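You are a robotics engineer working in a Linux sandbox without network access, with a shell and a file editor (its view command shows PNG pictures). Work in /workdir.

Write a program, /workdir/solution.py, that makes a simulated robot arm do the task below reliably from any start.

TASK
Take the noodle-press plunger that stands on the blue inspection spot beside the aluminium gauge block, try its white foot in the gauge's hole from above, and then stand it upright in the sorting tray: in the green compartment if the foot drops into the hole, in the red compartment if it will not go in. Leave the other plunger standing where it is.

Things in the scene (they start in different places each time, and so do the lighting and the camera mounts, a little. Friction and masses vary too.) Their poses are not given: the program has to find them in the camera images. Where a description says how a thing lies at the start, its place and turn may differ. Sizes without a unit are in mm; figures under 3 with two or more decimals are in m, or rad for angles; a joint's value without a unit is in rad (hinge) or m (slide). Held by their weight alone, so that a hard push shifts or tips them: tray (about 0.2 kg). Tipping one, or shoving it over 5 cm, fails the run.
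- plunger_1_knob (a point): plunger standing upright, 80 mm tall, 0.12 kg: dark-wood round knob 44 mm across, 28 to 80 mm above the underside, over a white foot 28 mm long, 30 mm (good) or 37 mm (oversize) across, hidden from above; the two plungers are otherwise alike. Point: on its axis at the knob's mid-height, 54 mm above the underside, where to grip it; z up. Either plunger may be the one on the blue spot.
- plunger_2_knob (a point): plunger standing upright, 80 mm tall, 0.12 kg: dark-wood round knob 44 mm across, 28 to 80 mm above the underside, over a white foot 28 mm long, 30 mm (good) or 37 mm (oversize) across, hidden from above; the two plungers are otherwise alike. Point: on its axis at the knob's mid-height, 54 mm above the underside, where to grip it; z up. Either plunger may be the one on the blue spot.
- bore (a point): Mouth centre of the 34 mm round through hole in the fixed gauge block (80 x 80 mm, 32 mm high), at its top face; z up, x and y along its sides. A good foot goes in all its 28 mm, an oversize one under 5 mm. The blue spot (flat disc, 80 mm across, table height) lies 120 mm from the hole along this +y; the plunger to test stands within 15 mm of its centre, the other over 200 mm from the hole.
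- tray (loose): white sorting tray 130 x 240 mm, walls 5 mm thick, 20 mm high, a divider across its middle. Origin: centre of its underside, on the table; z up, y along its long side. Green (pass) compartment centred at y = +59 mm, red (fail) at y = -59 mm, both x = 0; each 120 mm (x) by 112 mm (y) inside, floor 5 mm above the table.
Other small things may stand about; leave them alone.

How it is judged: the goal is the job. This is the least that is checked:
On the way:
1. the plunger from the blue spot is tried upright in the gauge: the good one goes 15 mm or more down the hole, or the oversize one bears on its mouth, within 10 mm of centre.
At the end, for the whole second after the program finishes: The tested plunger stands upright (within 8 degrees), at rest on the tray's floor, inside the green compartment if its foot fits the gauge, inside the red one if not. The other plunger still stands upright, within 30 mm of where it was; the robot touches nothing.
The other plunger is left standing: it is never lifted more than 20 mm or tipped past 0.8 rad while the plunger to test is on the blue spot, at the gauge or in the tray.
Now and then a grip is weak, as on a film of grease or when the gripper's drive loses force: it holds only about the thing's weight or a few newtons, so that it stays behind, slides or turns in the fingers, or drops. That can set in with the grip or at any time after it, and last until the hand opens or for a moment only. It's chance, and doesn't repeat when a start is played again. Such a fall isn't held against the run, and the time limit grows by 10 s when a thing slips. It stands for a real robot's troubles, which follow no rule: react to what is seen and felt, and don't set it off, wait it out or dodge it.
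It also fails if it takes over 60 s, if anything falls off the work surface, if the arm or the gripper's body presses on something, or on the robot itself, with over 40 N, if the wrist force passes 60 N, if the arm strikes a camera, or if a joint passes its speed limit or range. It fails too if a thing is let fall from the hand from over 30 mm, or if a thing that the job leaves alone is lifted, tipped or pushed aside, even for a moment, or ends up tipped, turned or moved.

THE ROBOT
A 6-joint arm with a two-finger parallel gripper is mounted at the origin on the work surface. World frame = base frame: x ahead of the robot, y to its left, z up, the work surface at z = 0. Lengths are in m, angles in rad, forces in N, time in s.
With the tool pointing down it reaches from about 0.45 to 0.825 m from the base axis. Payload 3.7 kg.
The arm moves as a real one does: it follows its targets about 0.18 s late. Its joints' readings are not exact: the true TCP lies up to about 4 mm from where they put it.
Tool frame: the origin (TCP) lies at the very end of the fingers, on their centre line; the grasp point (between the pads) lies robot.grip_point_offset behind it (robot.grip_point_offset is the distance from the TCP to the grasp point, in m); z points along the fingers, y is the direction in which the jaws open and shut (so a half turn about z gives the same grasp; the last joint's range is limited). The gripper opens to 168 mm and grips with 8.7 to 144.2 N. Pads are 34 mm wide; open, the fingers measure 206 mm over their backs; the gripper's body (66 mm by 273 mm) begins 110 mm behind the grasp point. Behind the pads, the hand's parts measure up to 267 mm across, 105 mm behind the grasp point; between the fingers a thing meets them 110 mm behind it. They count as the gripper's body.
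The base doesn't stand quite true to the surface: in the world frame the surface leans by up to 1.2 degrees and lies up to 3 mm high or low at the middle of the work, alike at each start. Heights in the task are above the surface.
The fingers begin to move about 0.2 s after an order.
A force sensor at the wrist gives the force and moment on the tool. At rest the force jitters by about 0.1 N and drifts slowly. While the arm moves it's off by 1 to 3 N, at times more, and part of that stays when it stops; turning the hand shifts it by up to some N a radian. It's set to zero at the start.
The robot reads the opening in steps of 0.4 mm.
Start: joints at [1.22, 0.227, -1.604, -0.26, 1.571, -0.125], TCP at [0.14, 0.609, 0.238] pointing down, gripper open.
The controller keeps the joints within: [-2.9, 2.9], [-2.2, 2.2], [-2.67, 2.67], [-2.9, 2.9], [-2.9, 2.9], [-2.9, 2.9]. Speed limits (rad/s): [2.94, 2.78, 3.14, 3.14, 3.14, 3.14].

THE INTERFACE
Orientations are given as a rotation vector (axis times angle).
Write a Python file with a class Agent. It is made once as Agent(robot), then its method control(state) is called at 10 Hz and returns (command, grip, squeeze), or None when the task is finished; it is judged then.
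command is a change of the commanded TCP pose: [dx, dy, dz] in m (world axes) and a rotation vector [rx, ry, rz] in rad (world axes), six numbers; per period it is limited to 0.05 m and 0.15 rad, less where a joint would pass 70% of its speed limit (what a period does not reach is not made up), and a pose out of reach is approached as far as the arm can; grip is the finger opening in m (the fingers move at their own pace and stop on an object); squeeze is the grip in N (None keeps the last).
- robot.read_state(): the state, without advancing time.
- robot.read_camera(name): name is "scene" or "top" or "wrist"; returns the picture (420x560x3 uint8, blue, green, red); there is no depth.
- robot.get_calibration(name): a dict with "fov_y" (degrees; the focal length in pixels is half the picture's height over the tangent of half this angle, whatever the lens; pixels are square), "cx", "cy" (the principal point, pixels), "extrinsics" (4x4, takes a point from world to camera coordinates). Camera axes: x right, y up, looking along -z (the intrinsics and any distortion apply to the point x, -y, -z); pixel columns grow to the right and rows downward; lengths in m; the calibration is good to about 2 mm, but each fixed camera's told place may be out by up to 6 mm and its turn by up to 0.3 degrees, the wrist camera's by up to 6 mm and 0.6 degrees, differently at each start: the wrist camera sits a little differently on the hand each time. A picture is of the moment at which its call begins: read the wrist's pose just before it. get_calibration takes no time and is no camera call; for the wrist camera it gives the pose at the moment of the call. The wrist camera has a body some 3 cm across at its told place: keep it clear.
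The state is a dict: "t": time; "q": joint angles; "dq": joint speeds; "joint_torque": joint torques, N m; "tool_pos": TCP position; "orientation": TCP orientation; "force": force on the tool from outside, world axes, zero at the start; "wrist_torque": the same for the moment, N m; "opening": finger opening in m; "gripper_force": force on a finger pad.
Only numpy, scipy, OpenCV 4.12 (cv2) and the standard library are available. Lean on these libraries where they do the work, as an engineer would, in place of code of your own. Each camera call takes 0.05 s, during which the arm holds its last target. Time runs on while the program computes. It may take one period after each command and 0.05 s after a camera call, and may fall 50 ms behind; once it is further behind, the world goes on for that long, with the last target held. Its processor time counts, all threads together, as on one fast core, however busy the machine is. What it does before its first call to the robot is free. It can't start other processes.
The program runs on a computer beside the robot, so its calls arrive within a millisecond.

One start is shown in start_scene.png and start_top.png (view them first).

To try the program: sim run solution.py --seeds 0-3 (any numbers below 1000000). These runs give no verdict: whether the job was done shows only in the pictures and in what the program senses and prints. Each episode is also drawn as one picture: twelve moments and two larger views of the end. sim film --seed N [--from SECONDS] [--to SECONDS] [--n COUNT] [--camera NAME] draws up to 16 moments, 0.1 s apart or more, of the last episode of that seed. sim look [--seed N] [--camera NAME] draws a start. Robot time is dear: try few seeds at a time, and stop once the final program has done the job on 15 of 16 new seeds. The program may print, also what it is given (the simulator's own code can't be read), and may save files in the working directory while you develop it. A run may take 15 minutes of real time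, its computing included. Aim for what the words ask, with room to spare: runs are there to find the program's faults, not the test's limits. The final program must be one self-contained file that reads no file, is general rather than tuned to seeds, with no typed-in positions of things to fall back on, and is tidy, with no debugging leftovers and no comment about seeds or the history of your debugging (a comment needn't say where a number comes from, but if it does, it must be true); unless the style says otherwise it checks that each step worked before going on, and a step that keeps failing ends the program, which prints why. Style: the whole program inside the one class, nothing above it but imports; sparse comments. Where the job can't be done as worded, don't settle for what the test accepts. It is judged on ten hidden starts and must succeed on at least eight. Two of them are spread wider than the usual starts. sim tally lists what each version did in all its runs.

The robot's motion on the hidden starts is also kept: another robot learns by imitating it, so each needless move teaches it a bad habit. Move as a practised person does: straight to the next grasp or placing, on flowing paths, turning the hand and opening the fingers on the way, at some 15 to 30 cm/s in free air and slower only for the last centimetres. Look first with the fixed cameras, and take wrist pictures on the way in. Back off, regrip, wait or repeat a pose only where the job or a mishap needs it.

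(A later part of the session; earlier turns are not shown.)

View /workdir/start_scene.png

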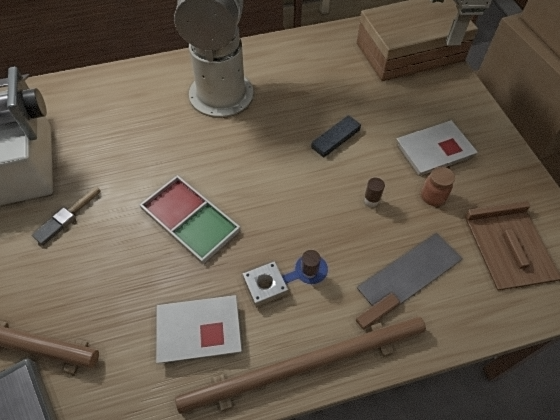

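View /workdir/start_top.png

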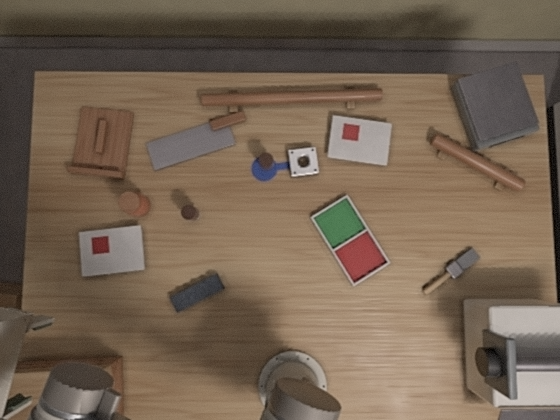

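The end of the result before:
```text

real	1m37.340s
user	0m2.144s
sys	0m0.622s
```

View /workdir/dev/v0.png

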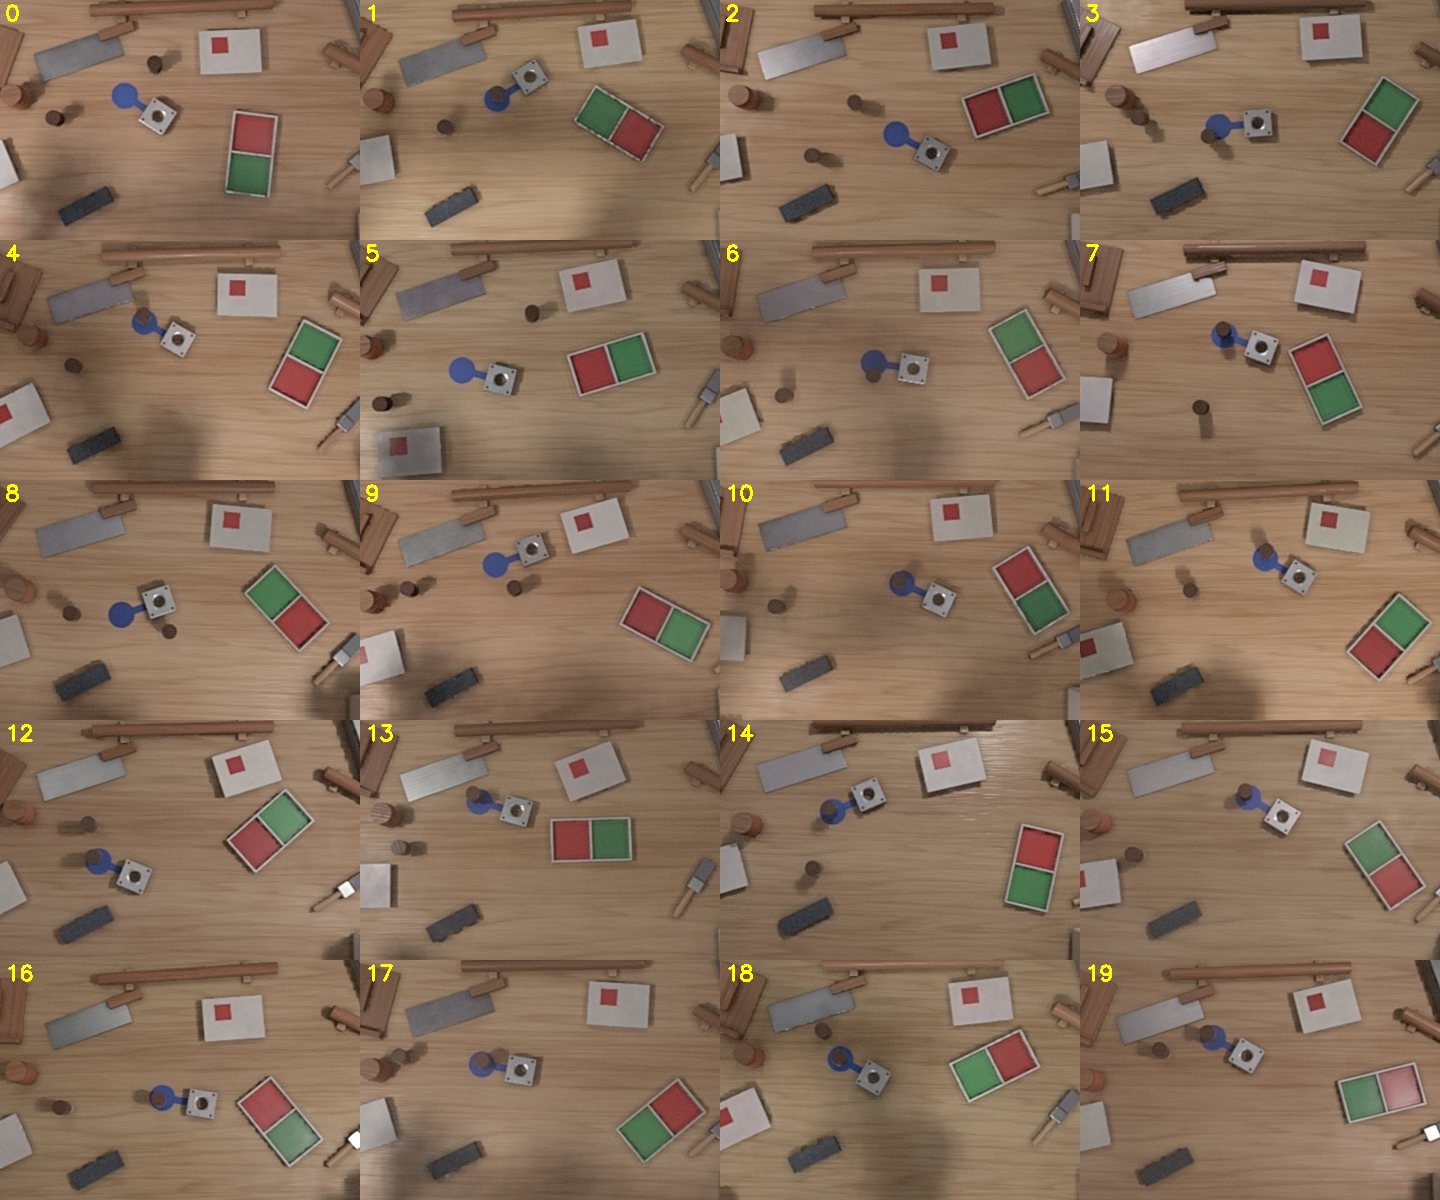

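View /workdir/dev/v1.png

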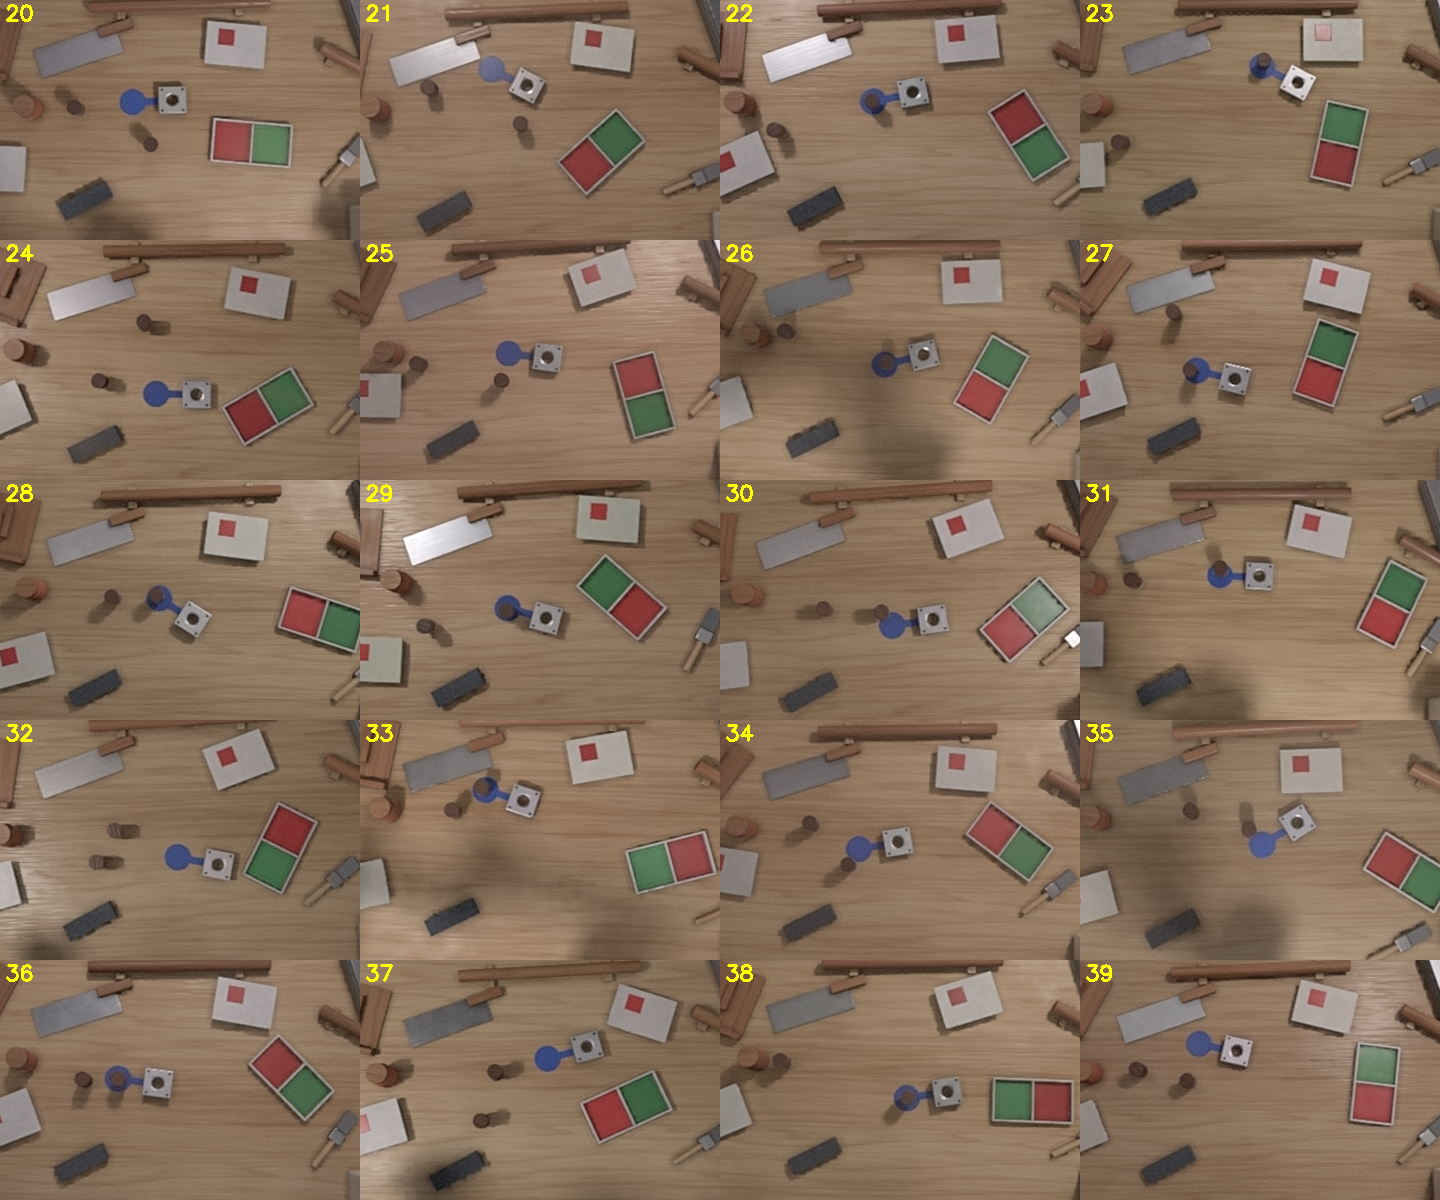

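```bash
cd /workdir; for s in $(seq 0 39); do p=$(sim look --seed $s --camera scene | awk '{print $2}'); mv $p dev/looks/scene_$s.png; done; python3 -c "
import cv2,numpy as np,pickle
from scipy.spatial.transform import Rotation as R
np.set_printoptions(precision=4,suppress=True)
d=pickle.load(open('dev/cap_1_1122.pkl','rb'))[1]
st=d['state'];T=np.eye(4);T[:3,:3]=R.from_rotvec(st['orientation']).as_matrix();T[:3,3]=st['tool_pos']
print(T);print(np.linalg.inv(T)@np.linalg.inv(d['wrist'][0]['extrinsics']))
for c in ('scene','top'):print(np.linalg.inv(d[c][0]['extrinsics']))
T=[]
for s in [1,3,13,32,17,26,33,8,14,6,30,36]:
    im=cv2.resize(cv2.imread('dev/looks/scene_%d.png'%s)[130:310,230:490],None,fx=2,fy=2,interpolation=cv2.INTER_CUBIC)
    cv2.putText(im,str(s),(5,20),0,0.7,(0,255,255),2);T.append(im)
cv2.imwrite('dev/v0.png',np.vstack([np.hstack(T[i:i+3]) for i in range(0,12,3)]))
"
```

View /workdir/dev/v0.png

```text
[[ 0.2239  0.9746 -0.0004  0.1398]
 [ 0.9746 -0.2239 -0.0012  0.6087]
 [-0.0012 -0.0002 -1.      0.238 ]
 [ 0.      0.      0.      1.    ]]
[[-0.0012  0.957   0.29    0.0993]
 [ 1.      0.0011  0.0006 -0.025 ]
 [ 0.0002  0.29   -0.957  -0.221 ]
 [ 0.      0.      0.      1.    ]]
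[[ 0.2353 -0.8255  0.513   1.0943]
 [ 0.9717  0.1885 -0.1424 -0.1289]
 [ 0.0208  0.532   0.8465  1.0524]
 [ 0.      0.      0.      1.    ]]
[[-0.0074  0.9963 -0.0857  0.407 ]
 [-0.9999 -0.0087 -0.0149  0.0057]
 [-0.0156  0.0856  0.9962  1.1974]
 [ 0.      0.      0.      1.    ]]
```

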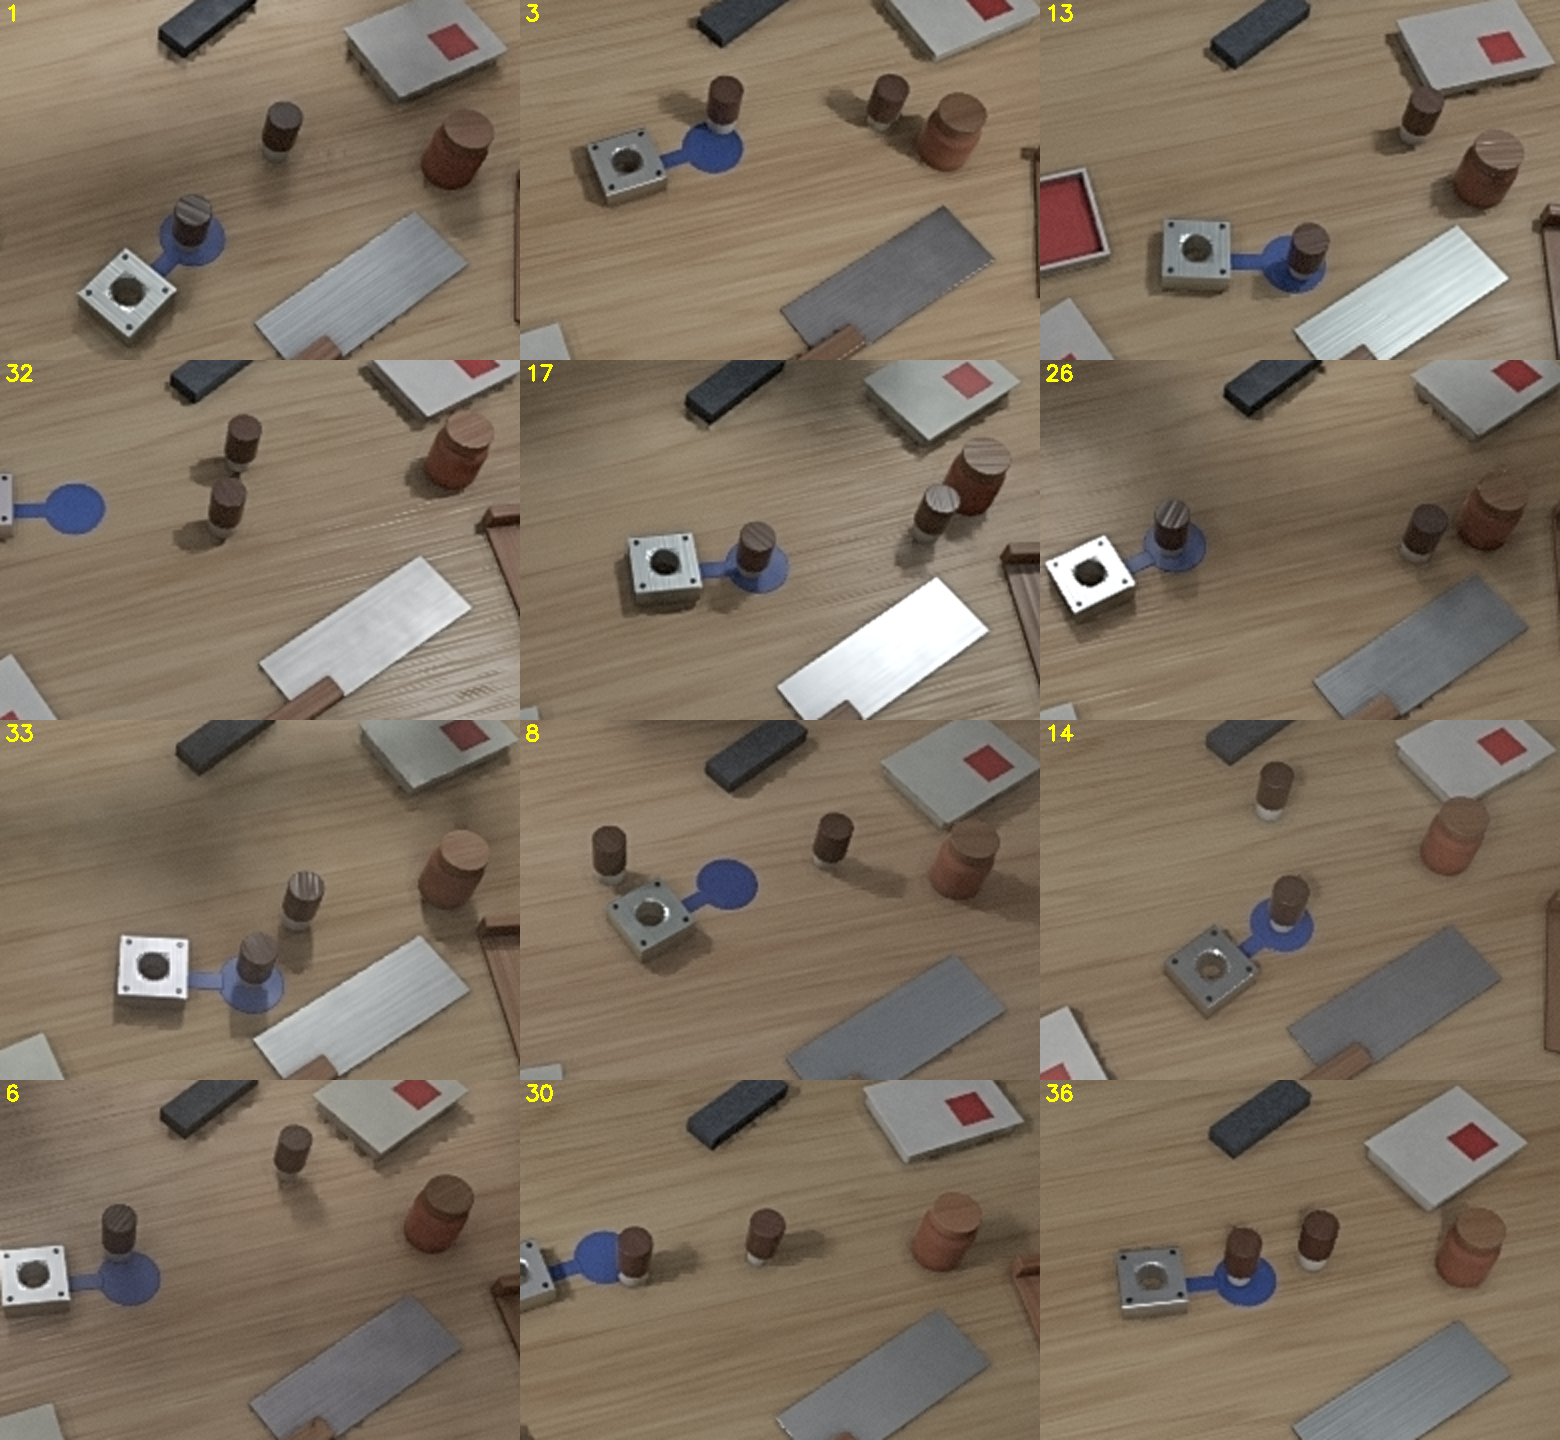

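```bash
cd /workdir; cat > dev/feat.py <<'E'
import cv2,numpy as np
def feats(im):
    L=np.log(cv2.GaussianBlur(im.astype(np.float32),(0,0),0.8)+6)
    sm=cv2.resize(im,None,fx=.25,fy=.25,interpolation=cv2.INTER_AREA)
    bg=np.log(cv2.resize(cv2.medianBlur(sm,21),im.shape[1::-1]).astype(np.float32)+6)
    D=L-bg
    return D[...,1],D[...,2]-D[...,1],D[...,0]-D[...,1]
rows=[]
for c,sl in (('scene',np.s_[130:310,200:490]),('top',np.s_[110:290,130:420])):
  for s in [1,13,17,26,32]:
    im=cv2.imread('dev/looks/%s_%d.png'%(c,s));g,r,b=feats(im)
    f=lambda a,k:cv2.cvtColor(np.clip(128+a*k,0,255).astype(np.uint8),8)[sl]
    rows.append(np.hstack([im[sl],f(g,100),f(r,500),f(b,300)]))
cv2.imwrite('dev/v0.png',np.vstack(rows))
E
python3 dev/feat.py
```

View /workdir/dev/v0.png

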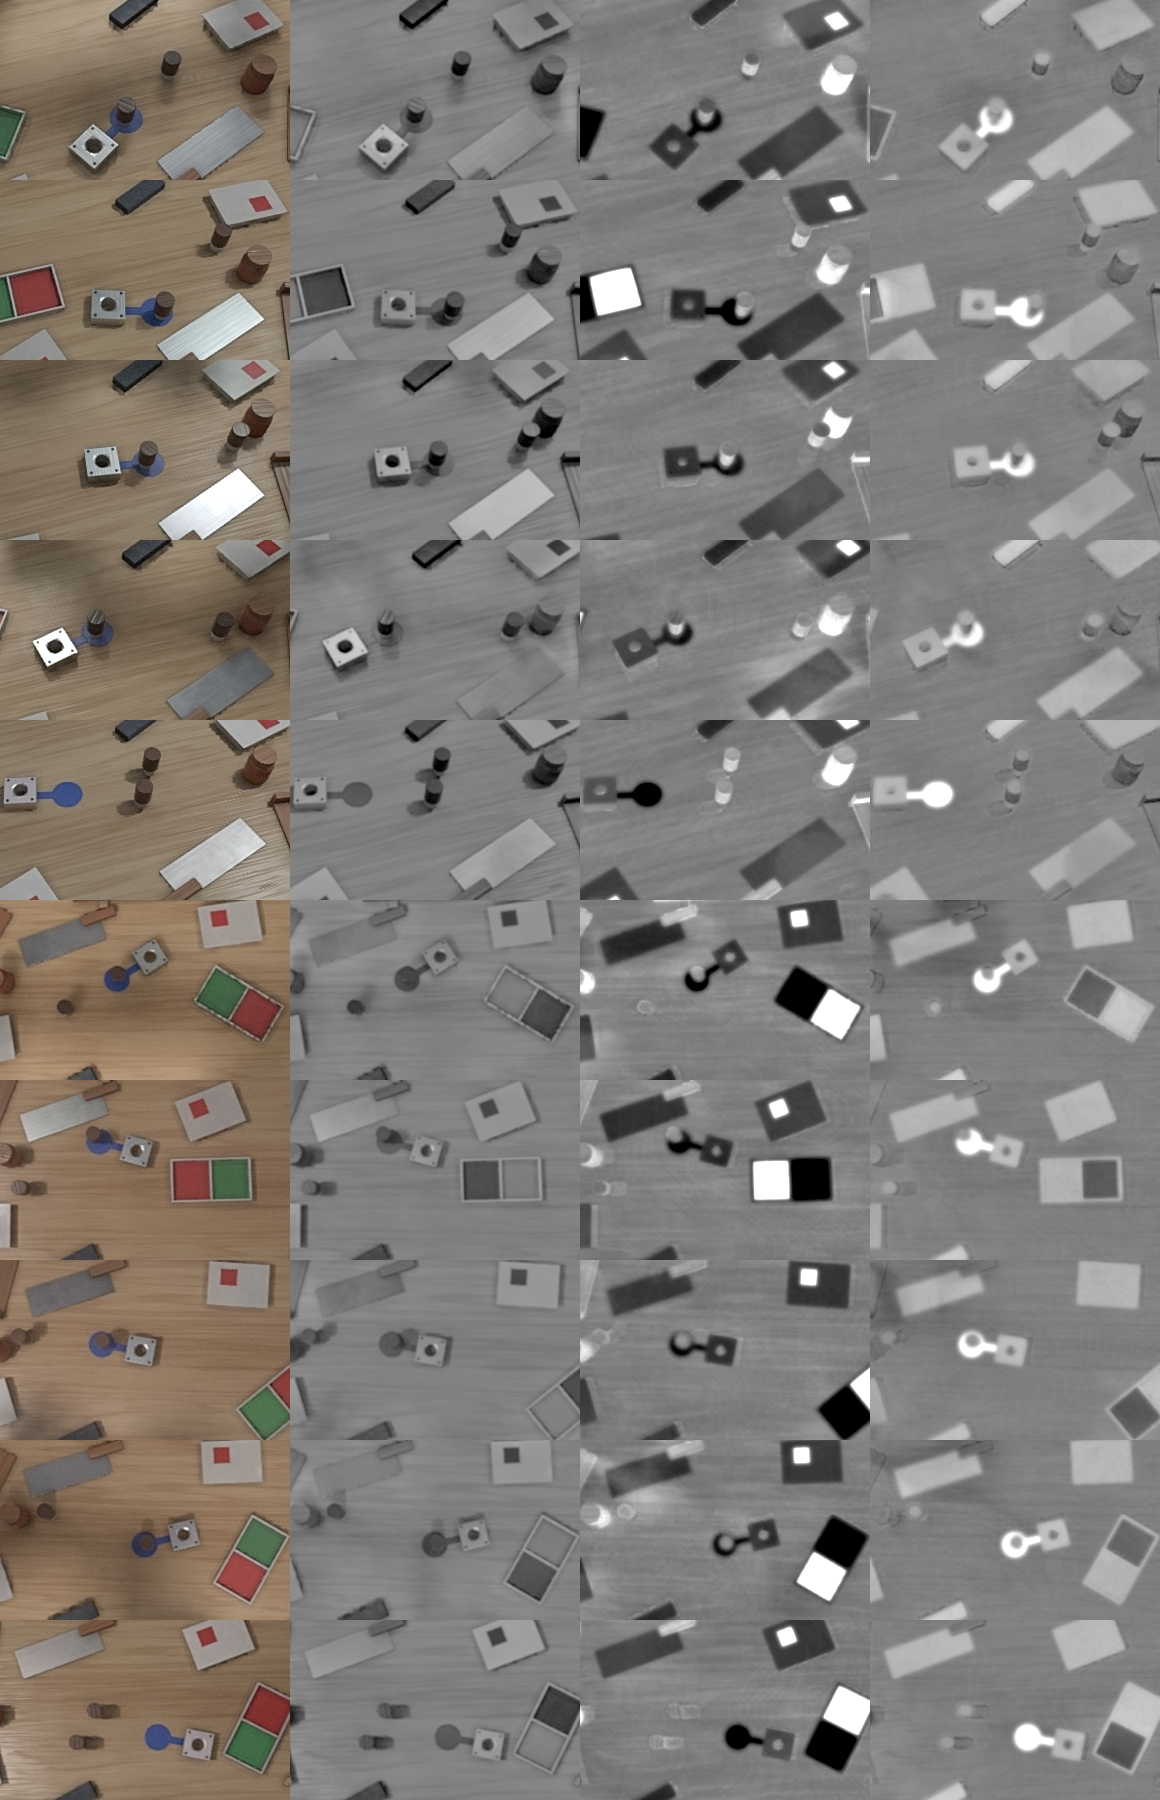

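```bash
cd /workdir; cat > dev/coarse.py <<'E'
import cv2
import numpy as np
from scipy import ndimage, optimize
from scipy.spatial.transform import Rotation


class Agent:
    KNOB_R, FOOT_H, PLUNGER_H, GRIP_H = 0.022, 0.028, 0.080, 0.054
    GAUGE_H, GAUGE_HALF, SPOT_R, SPOT_OFFSET = 0.032, 0.040, 0.040, 0.120
    CELL = 0.004

    def __init__(self, robot):
        self.robot = robot
        x, y = np.meshgrid(np.arange(0.25, 0.95, self.CELL), np.arange(-0.65, 0.65, self.CELL), indexing="ij")
        self.grid = np.stack([x, y, 0 * x], -1).astype(np.float32)

    def snap(self, name):
        cal = self.robot.get_calibration(name)
        image = self.robot.read_camera(name)
        pose = np.linalg.inv(cal["extrinsics"]) @ np.diag([1.0, -1.0, -1.0, 1.0])
        focal = image.shape[0] / 2 / np.tan(np.radians(cal["fov_y"]) / 2)
        return dict(image=image, pose=pose, focal=focal, centre=np.array([cal["cx"], cal["cy"]]))

    @staticmethod
    def project(view, points):
        local = (points - view["pose"][:3, 3]) @ view["pose"][:3, :3]
        return view["centre"] + view["focal"] * local[..., :2] / np.maximum(local[..., 2:], 1e-3)

    @staticmethod
    def sample(image, pixels):
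        return cv2.remap(image, pixels.astype(np.float32), None, cv2.INTER_LINEAR, borderMode=cv2.BORDER_REPLICATE)

    @staticmethod
    def tints(image):
        """Brightness, redness and blueness as log ratios to the surrounding table."""
        small = cv2.medianBlur(cv2.resize(image, None, fx=0.25, fy=0.25, interpolation=cv2.INTER_AREA), 31)
        table = cv2.resize(np.log(small.astype(np.float32) + 6), image.shape[1::-1])
        b, g, r = cv2.split(np.log(cv2.GaussianBlur(image.astype(np.float32), (0, 0), 0.7) + 6) - table)
        return cv2.merge([g, r - g, b - g])

    def plan_view(self, view, image, z):
        return self.sample(image, self.project(view, self.grid + [0, 0, z]))

    def cell_xy(self, index):
        return self.grid[0, 0, :2] + self.CELL * np.asarray(index, float)

    def find_station(self, view):
        """The blue spot's centre, the hole's centre and the gauge's heading."""
        b, g, r = cv2.split(cv2.GaussianBlur(view["image"].astype(np.float32), (0, 0), 0.7) + 6)
        blue = self.plan_view(view, np.clip((np.log(b / np.maximum(r, g)) - 0.04) / 0.1, 0, 1), 0)
        u, v = np.mgrid[-15:16, -15:16] * self.CELL
        radius = np.hypot(u, v)
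        disc, rim = (radius > 0.02) & (radius < self.SPOT_R), (radius > self.SPOT_R) & (radius < 0.056)
        match = cv2.filter2D(blue, -1, disc / disc.sum() - rim / rim.sum())
        if match.max() < 0.25:
            return None
        spot = self.cell_xy(np.unravel_index(match.argmax(), match.shape))
        grey = np.clip((view["tints"][..., 2] - view["tints"][..., 1]) / 0.25, 0, 1)
        u, v = np.mgrid[-7:8, -7:8].reshape(2, -1) * 0.0075
        side = np.maximum(abs(u), abs(v))
        face, around = (side < self.GAUGE_HALF) & (np.hypot(u, v) > 0.022), side > self.GAUGE_HALF
        weights = face / face.sum() - 0.7 * around / around.sum()

        def score(poses):
            x, y, c, s = poses[:, :1], poses[:, 1:2], np.cos(poses[:, 2:]), np.sin(poses[:, 2:])
            points = np.stack([x + c * u - s * v, y + s * u + c * v, 0 * x + 0 * u + self.GAUGE_H], -1)
            return self.sample(grey, self.project(view, points)) @ weights

        turn = np.radians(np.arange(0, 360, 2.0))
        way = np.c_[np.cos(turn), np.sin(turn)]
        stem = spot + way[:, None] * np.linspace(0.045, 0.065, 5)[:, None]
        stem = self.sample(blue, (stem - self.grid[0, 0, :2])[..., ::-1] / self.CELL).mean(1)
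        poses = np.c_[spot + self.SPOT_OFFSET * way, turn]
        best = poses[np.argmax(score(poses) + 0.5 * stem)]
        poses = best + np.mgrid[-5:6, -5:6, 0:1].reshape(3, -1).T * 0.002
        scores = score(poses)
        if scores.max() < 0.3:
            return None
        return spot, poses[scores.argmax(), :2]

    def find_tray(self, view):
        """The centres of the green and the red compartment."""
        redness = self.plan_view(view, view["tints"], 0.010)
        blobs = []
        for mask in ((redness[..., 1] < -0.3) & (redness[..., 2] < 0.25), redness[..., 1] > 0.25):
            mask = cv2.morphologyEx(mask.astype(np.uint8), cv2.MORPH_OPEN, np.ones((5, 5), np.uint8))
            _, _, stats, centres = cv2.connectedComponentsWithStats(mask)
            share = stats[:, cv2.CC_STAT_AREA] * self.CELL ** 2 / (0.120 * 0.112)
            blobs.append([(self.cell_xy(c[::-1]), s) for c, s in zip(centres[1:], share[1:]) if 0.4 < s < 1.5])
        pairs = [(abs(np.linalg.norm(g - r) - 0.118) + 0.02 * (abs(1 - a) + abs(1 - b)), g, r)
                 for g, a in blobs[0] for r, b in blobs[1]]
        misfit, green, red = min(pairs, key=lambda pair: pair[0], default=(1, None, None))
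        return (green, red) if misfit < 0.035 else None

    def find_plungers(self, view):
        """Places where a dark, reddish, knob-wide column stands on a pale foot, the best first."""
        light, red, blue = cv2.split(view["tints"])
        knob = np.clip(-light / 0.8, 0, 1) * np.clip((red + 0.1) / 0.2, 0, 1)
        pale = np.clip((blue - red) / 0.2, 0, 1)
        toward = view["pose"][:3, 3].astype(np.float32) - self.grid
        toward[..., 2] = 0
        toward /= np.linalg.norm(toward, axis=-1, keepdims=True)
        across = np.cross([0, 0, 1], toward)

        def at(image, side, front, z):
            return self.sample(image, self.project(view, self.grid + side * across + front * toward + [0, 0, z]))

        knob = cv2.GaussianBlur(knob, (0, 0), 1.0)
        body = sum(at(knob, s, f, z) for s, f, z in
                   ((0, 0.022, 0.04), (0, 0.022, 0.065), (0.013, 0.018, 0.052), (-0.013, 0.018, 0.052))) / 4
        left, right, above = at(knob, 0.033, 0, 0.055), at(knob, -0.033, 0, 0.055), at(knob, 0, -0.034, 0.08)
        below = at(knob, 0, 0.016, 0.006)
        foot = at(pale, 0, 0.016, 0.008)
        score = body - 0.4 * (left + right) - 0.25 * above - 0.5 * below + 0.3 * foot * body
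        peaks = np.argwhere((score == ndimage.maximum_filter(score, 15)) & (score > 0.2))
        return sorted(((score[i, j], self.cell_xy((i, j))) for i, j in peaks), key=lambda peak: -peak[0])
E
cat > dev/tc.py <<'E'
import sys,pickle,time,cv2,numpy as np
sys.path.insert(0,'dev');import coarse
np.set_printoptions(precision=3,suppress=True)
d=pickle.load(open('dev/cap_1_1122.pkl','rb'))[1]
class R:
    def get_calibration(s,n):return d[n][0]
    def read_camera(s,n):return cv2.imread('dev/looks/%s_%d.png'%(n,s.seed))
r=R();a=coarse.Agent(r);T=[]
for s in range(40):
    r.seed=s;t=time.process_time();out=[]
    for c in ('top','scene'):
        v=a.snap(c);v['tints']=a.tints(v['image']);st=a.find_station(v);tr=a.find_tray(v)
        out.append((st and round(float(np.linalg.norm(st[0]-st[1])),3),tr and round(float(np.linalg.norm(tr[0]-tr[1])),3)))
    pl=a.find_plungers(v)
    print(s,out,[(round(float(p[0]),2),p[1]) for p in pl[:4]],round(time.process_time()-t,2))
    im=v['image']
    for p,z,col in [(st[0],0,(255,255,0)),(st[1],.032,(0,255,255))]+([(tr[0],0,(255,255,255)),(tr[1],0,(0,0,0))] if tr else [])+[(p[1],.08,(0,255,0) if i<2 else (0,0,255)) for i,p in enumerate(pl[:4])]:
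        cv2.circle(im,tuple(np.round(a.project(v,np.r_[p,z])).astype(int)),2,col,-1)
    T.append(im[120:330,120:480])
cv2.imwrite('dev/v0.png',np.vstack([np.hstack(T[i:i+5]) for i in range(0,40,5)]))
E
python3 dev/tc.py
```

View /workdir/dev/v0.png

```text
0 [(0.121, 0.117), (0.12, 0.118)] [(1.01, array([0.506, 0.374])), (0.77, array([0.666, 0.078])), (0.67, array([0.642, 0.646])), (0.65, array([0.626, 0.61 ]))] 0.17
1 [(0.114, 0.115), (0.123, 0.119)] [(1.13, array([0.486, 0.286])), (1.01, array([0.39 , 0.574])), (0.96, array([0.59 , 0.134])), (0.7, array([ 0.786, -0.17 ]))] 0.14
2 [(0.117, 0.113), (0.12, 0.118)] [(1.26, array([0.37 , 0.638])), (1.0, array([0.382, 0.286])), (0.97, array([0.542, 0.162])), (0.95, array([ 0.754, -0.122]))] 0.14
3 [(0.116, 0.117), (0.124, 0.118)] [(1.29, array([0.334, 0.63 ])), (1.27, array([0.422, 0.202])), (1.02, array([0.47 , 0.414])), (0.84, array([ 0.766, -0.126]))] 0.17
4 [(0.118, 0.115), (0.119, 0.112)] [(1.02, array([0.506, 0.33 ])), (0.96, array([0.358, 0.542])), (0.72, array([0.658, 0.122])), (0.65, array([0.682, 0.642]))] 0.14
5 [(0.122, 0.116), (0.124, 0.119)] [(1.14, array([0.25 , 0.426])), (0.9, array([0.362, 0.478])), (0.9, array([0.686, 0.646])), (0.87, array([0.63 , 0.034]))] 0.16
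6 [(0.118, 0.117), (0.12, 0.117)] [(0.92, array([0.474, 0.074])), (0.88, array([0.33, 0.55])), (0.78, array([0.402, 0.334])), (0.72, array([ 0.746, -0.438]))] 0.15
7 [(0.119, 0.118), (0.129, 0.12)] [(1.06, array([0.582, 0.17 ])), (0.92, array([0.362, 0.638])), (0.84, array([0.346, 0.218])), (0.71, array([ 0.778, -0.11 ]))] 0.15
8 [(0.119, 0.116), (0.121, None)] [(1.02, array([0.478, 0.33 ])), (1.02, array([0.438, 0.05 ])), (0.87, array([0.398, 0.598])), (0.69, array([ 0.426, -0.35 ]))] 0.15
9 [(0.116, 0.115), (0.124, 0.118)] [(0.97, array([0.542, 0.078])), (0.93, array([0.674, 0.646])), (0.88, array([0.538, 0.398])), (0.78, array([ 0.758, -0.138]))] 0.15
10 [(0.12, 0.114), (0.123, 0.119)] [(0.95, array([0.418, 0.374])), (0.89, array([0.338, 0.594])), (0.85, array([0.522, 0.006])), (0.83, array([0.618, 0.646]))] 0.16
11 [(0.116, 0.115), (0.119, None)] [(1.29, array([0.398, 0.558])), (0.96, array([0.554, 0.234])), (0.84, array([0.67 , 0.006])), (0.83, array([0.734, 0.634]))] 0.15
12 [(0.118, 0.115), (0.117, 0.118)] [(1.12, array([0.37 , 0.622])), (0.99, array([0.562, 0.286])), (0.75, array([ 0.742, -0.154])), (0.74, array([ 0.514, -0.154]))] 0.16
13 [(0.12, 0.115), (0.12, 0.118)] [(1.06, array([0.49 , 0.422])), (1.01, array([0.65 , 0.214])), (1.0, array([0.402, 0.578])), (0.75, array([0.71 , 0.634]))] 0.15
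14 [(0.119, 0.116), (0.12, 0.119)] [(0.79, array([0.37 , 0.602])), (0.73, array([0.378, 0.258])), (0.71, array([ 0.498, -0.458])), (0.67, array([0.554, 0.222]))] 0.14
15 [(0.114, 0.116), (0.123, 0.119)] [(1.16, array([0.35, 0.57])), (1.14, array([0.434, 0.398])), (1.04, array([0.634, 0.074])), (0.75, array([ 0.406, -0.342]))] 0.15
16 [(0.114, 0.11), (0.12, 0.116)] [(1.26, array([0.422, 0.39 ])), (1.25, array([0.454, 0.098])), (1.11, array([0.31 , 0.634])), (0.78, array([ 0.73, -0.09]))] 0.15
17 [(0.122, 0.116), (0.122, 0.117)] [(1.13, array([0.558, 0.202])), (0.89, array([0.662, 0.634])), (0.87, array([0.502, 0.51 ])), (0.73, array([ 0.778, -0.158]))] 0.14
18 [(0.119, 0.117), (0.124, 0.119)] [(1.15, array([0.558, 0.222])), (0.84, array([0.634, 0.274])), (0.82, array([0.366, 0.582])), (0.57, array([ 0.538, -0.326]))] 0.15
19 [(0.116, None), (0.119, 0.118)] [(1.13, array([0.606, 0.298])), (0.97, array([0.394, 0.578])), (0.94, array([0.654, 0.158])), (0.76, array([ 0.766, -0.166]))] 0.14
20 [(0.12, 0.114), (0.124, 0.107)] [(1.05, array([0.406, 0.078])), (1.01, array([0.494, 0.302])), (0.92, array([0.33 , 0.574])), (0.67, array([ 0.754, -0.13 ]))] 0.16
21 [(0.119, 0.117), (0.122, 0.118)] [(1.17, array([0.494, 0.046])), (1.08, array([0.33, 0.61])), (0.99, array([0.582, 0.322])), (0.8, array([ 0.778, -0.158]))] 0.16
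22 [(0.12, 0.118), (0.122, 0.114)] [(0.88, array([0.406, 0.566])), (0.74, array([ 0.53 , -0.242])), (0.69, array([0.562, 0.118])), (0.65, array([0.49 , 0.406]))] 0.15
23 [(0.118, 0.114), (0.123, 0.115)] [(1.03, array([0.47 , 0.442])), (1.0, array([0.43 , 0.614])), (0.77, array([ 0.79, -0.17])), (0.73, array([ 0.426, -0.242]))] 0.15
24 [(0.118, 0.116), (0.126, 0.121)] [(1.13, array([0.35 , 0.622])), (1.01, array([0.438, 0.274])), (0.91, array([0.614, 0.146])), (0.81, array([ 0.37 , -0.126]))] 0.15
25 [(0.114, 0.115), (0.122, 0.118)] [(1.28, array([0.47 , 0.574])), (1.18, array([0.522, 0.39 ])), (1.18, array([0.454, 0.146])), (0.95, array([ 0.758, -0.15 ]))] 0.14
26 [(0.114, 0.114), (0.122, 0.118)] [(1.12, array([0.502, 0.086])), (0.83, array([0.354, 0.63 ])), (0.76, array([0.574, 0.39 ])), (0.75, array([ 0.786, -0.134]))] 0.15
27 [(0.118, 0.115), (0.121, 0.115)] [(1.05, array([0.438, 0.578])), (1.0, array([0.482, 0.246])), (0.86, array([0.65, 0.29])), (0.67, array([ 0.762, -0.178]))] 0.15
28 [(0.118, 0.116), (0.121, 0.118)] [(0.9, array([0.366, 0.538])), (0.8, array([0.55 , 0.222])), (0.75, array([ 0.778, -0.126])), (0.7, array([ 0.558, -0.406]))] 0.16
29 [(0.122, 0.117), (0.119, 0.115)] [(1.23, array([0.494, 0.15 ])), (1.12, array([0.398, 0.582])), (1.12, array([0.462, 0.386])), (0.67, array([0.818, 0.166]))] 0.16
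30 [(0.118, None), (0.116, 0.118)] [(1.11, array([0.514, 0.226])), (1.09, array([0.366, 0.578])), (1.07, array([0.506, 0.062])), (0.76, array([ 0.774, -0.162]))] 0.16
31 [(0.118, 0.113), (0.124, None)] [(0.99, array([0.566, 0.394])), (0.94, array([0.39 , 0.594])), (0.77, array([0.618, 0.134])), (0.52, array([ 0.794, -0.134]))] 0.15
32 [(0.12, 0.117), (0.122, 0.118)] [(0.95, array([0.33 , 0.638])), (0.89, array([0.402, 0.262])), (0.75, array([0.494, 0.21 ])), (0.67, array([0.594, 0.538]))] 0.14
33 [(0.122, 0.118), (0.122, 0.116)] [(1.01, array([0.35, 0.61])), (0.92, array([0.678, 0.63 ])), (0.76, array([0.562, 0.29 ])), (0.61, array([ 0.722, -0.43 ]))] 0.15
34 [(0.118, 0.113), (0.128, 0.118)] [(0.89, array([0.39 , 0.566])), (0.74, array([0.41 , 0.162])), (0.74, array([0.526, 0.282])), (0.63, array([ 0.758, -0.154]))] 0.15
35 [(0.121, 0.118), (0.12, 0.113)] [(0.9, array([0.542, 0.046])), (0.86, array([0.35, 0.57])), (0.76, array([0.594, 0.214])), (0.61, array([0.602, 0.474]))] 0.13
36 [(0.124, 0.115), (0.122, 0.116)] [(1.23, array([0.526, 0.266])), (1.22, array([0.53 , 0.166])), (1.2, array([0.414, 0.534])), (0.8, array([ 0.802, -0.178]))] 0.14
37 [(0.12, 0.117), (0.12, 0.117)] [(0.82, array([0.426, 0.198])), (0.79, array([0.682, 0.642])), (0.75, array([0.562, 0.154])), (0.62, array([0.422, 0.55 ]))] 0.14
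38 [(0.116, 0.116), (0.122, 0.118)] [(1.24, array([0.374, 0.646])), (1.05, array([0.45 , 0.026])), (0.96, array([0.542, 0.406])), (0.94, array([ 0.778, -0.122]))] 0.15
39 [(0.118, 0.108), (0.122, 0.114)] [(1.12, array([0.546, 0.362])), (1.01, array([0.518, 0.21 ])), (0.83, array([0.366, 0.59 ])), (0.61, array([ 0.518, -0.386]))] 0.14
```

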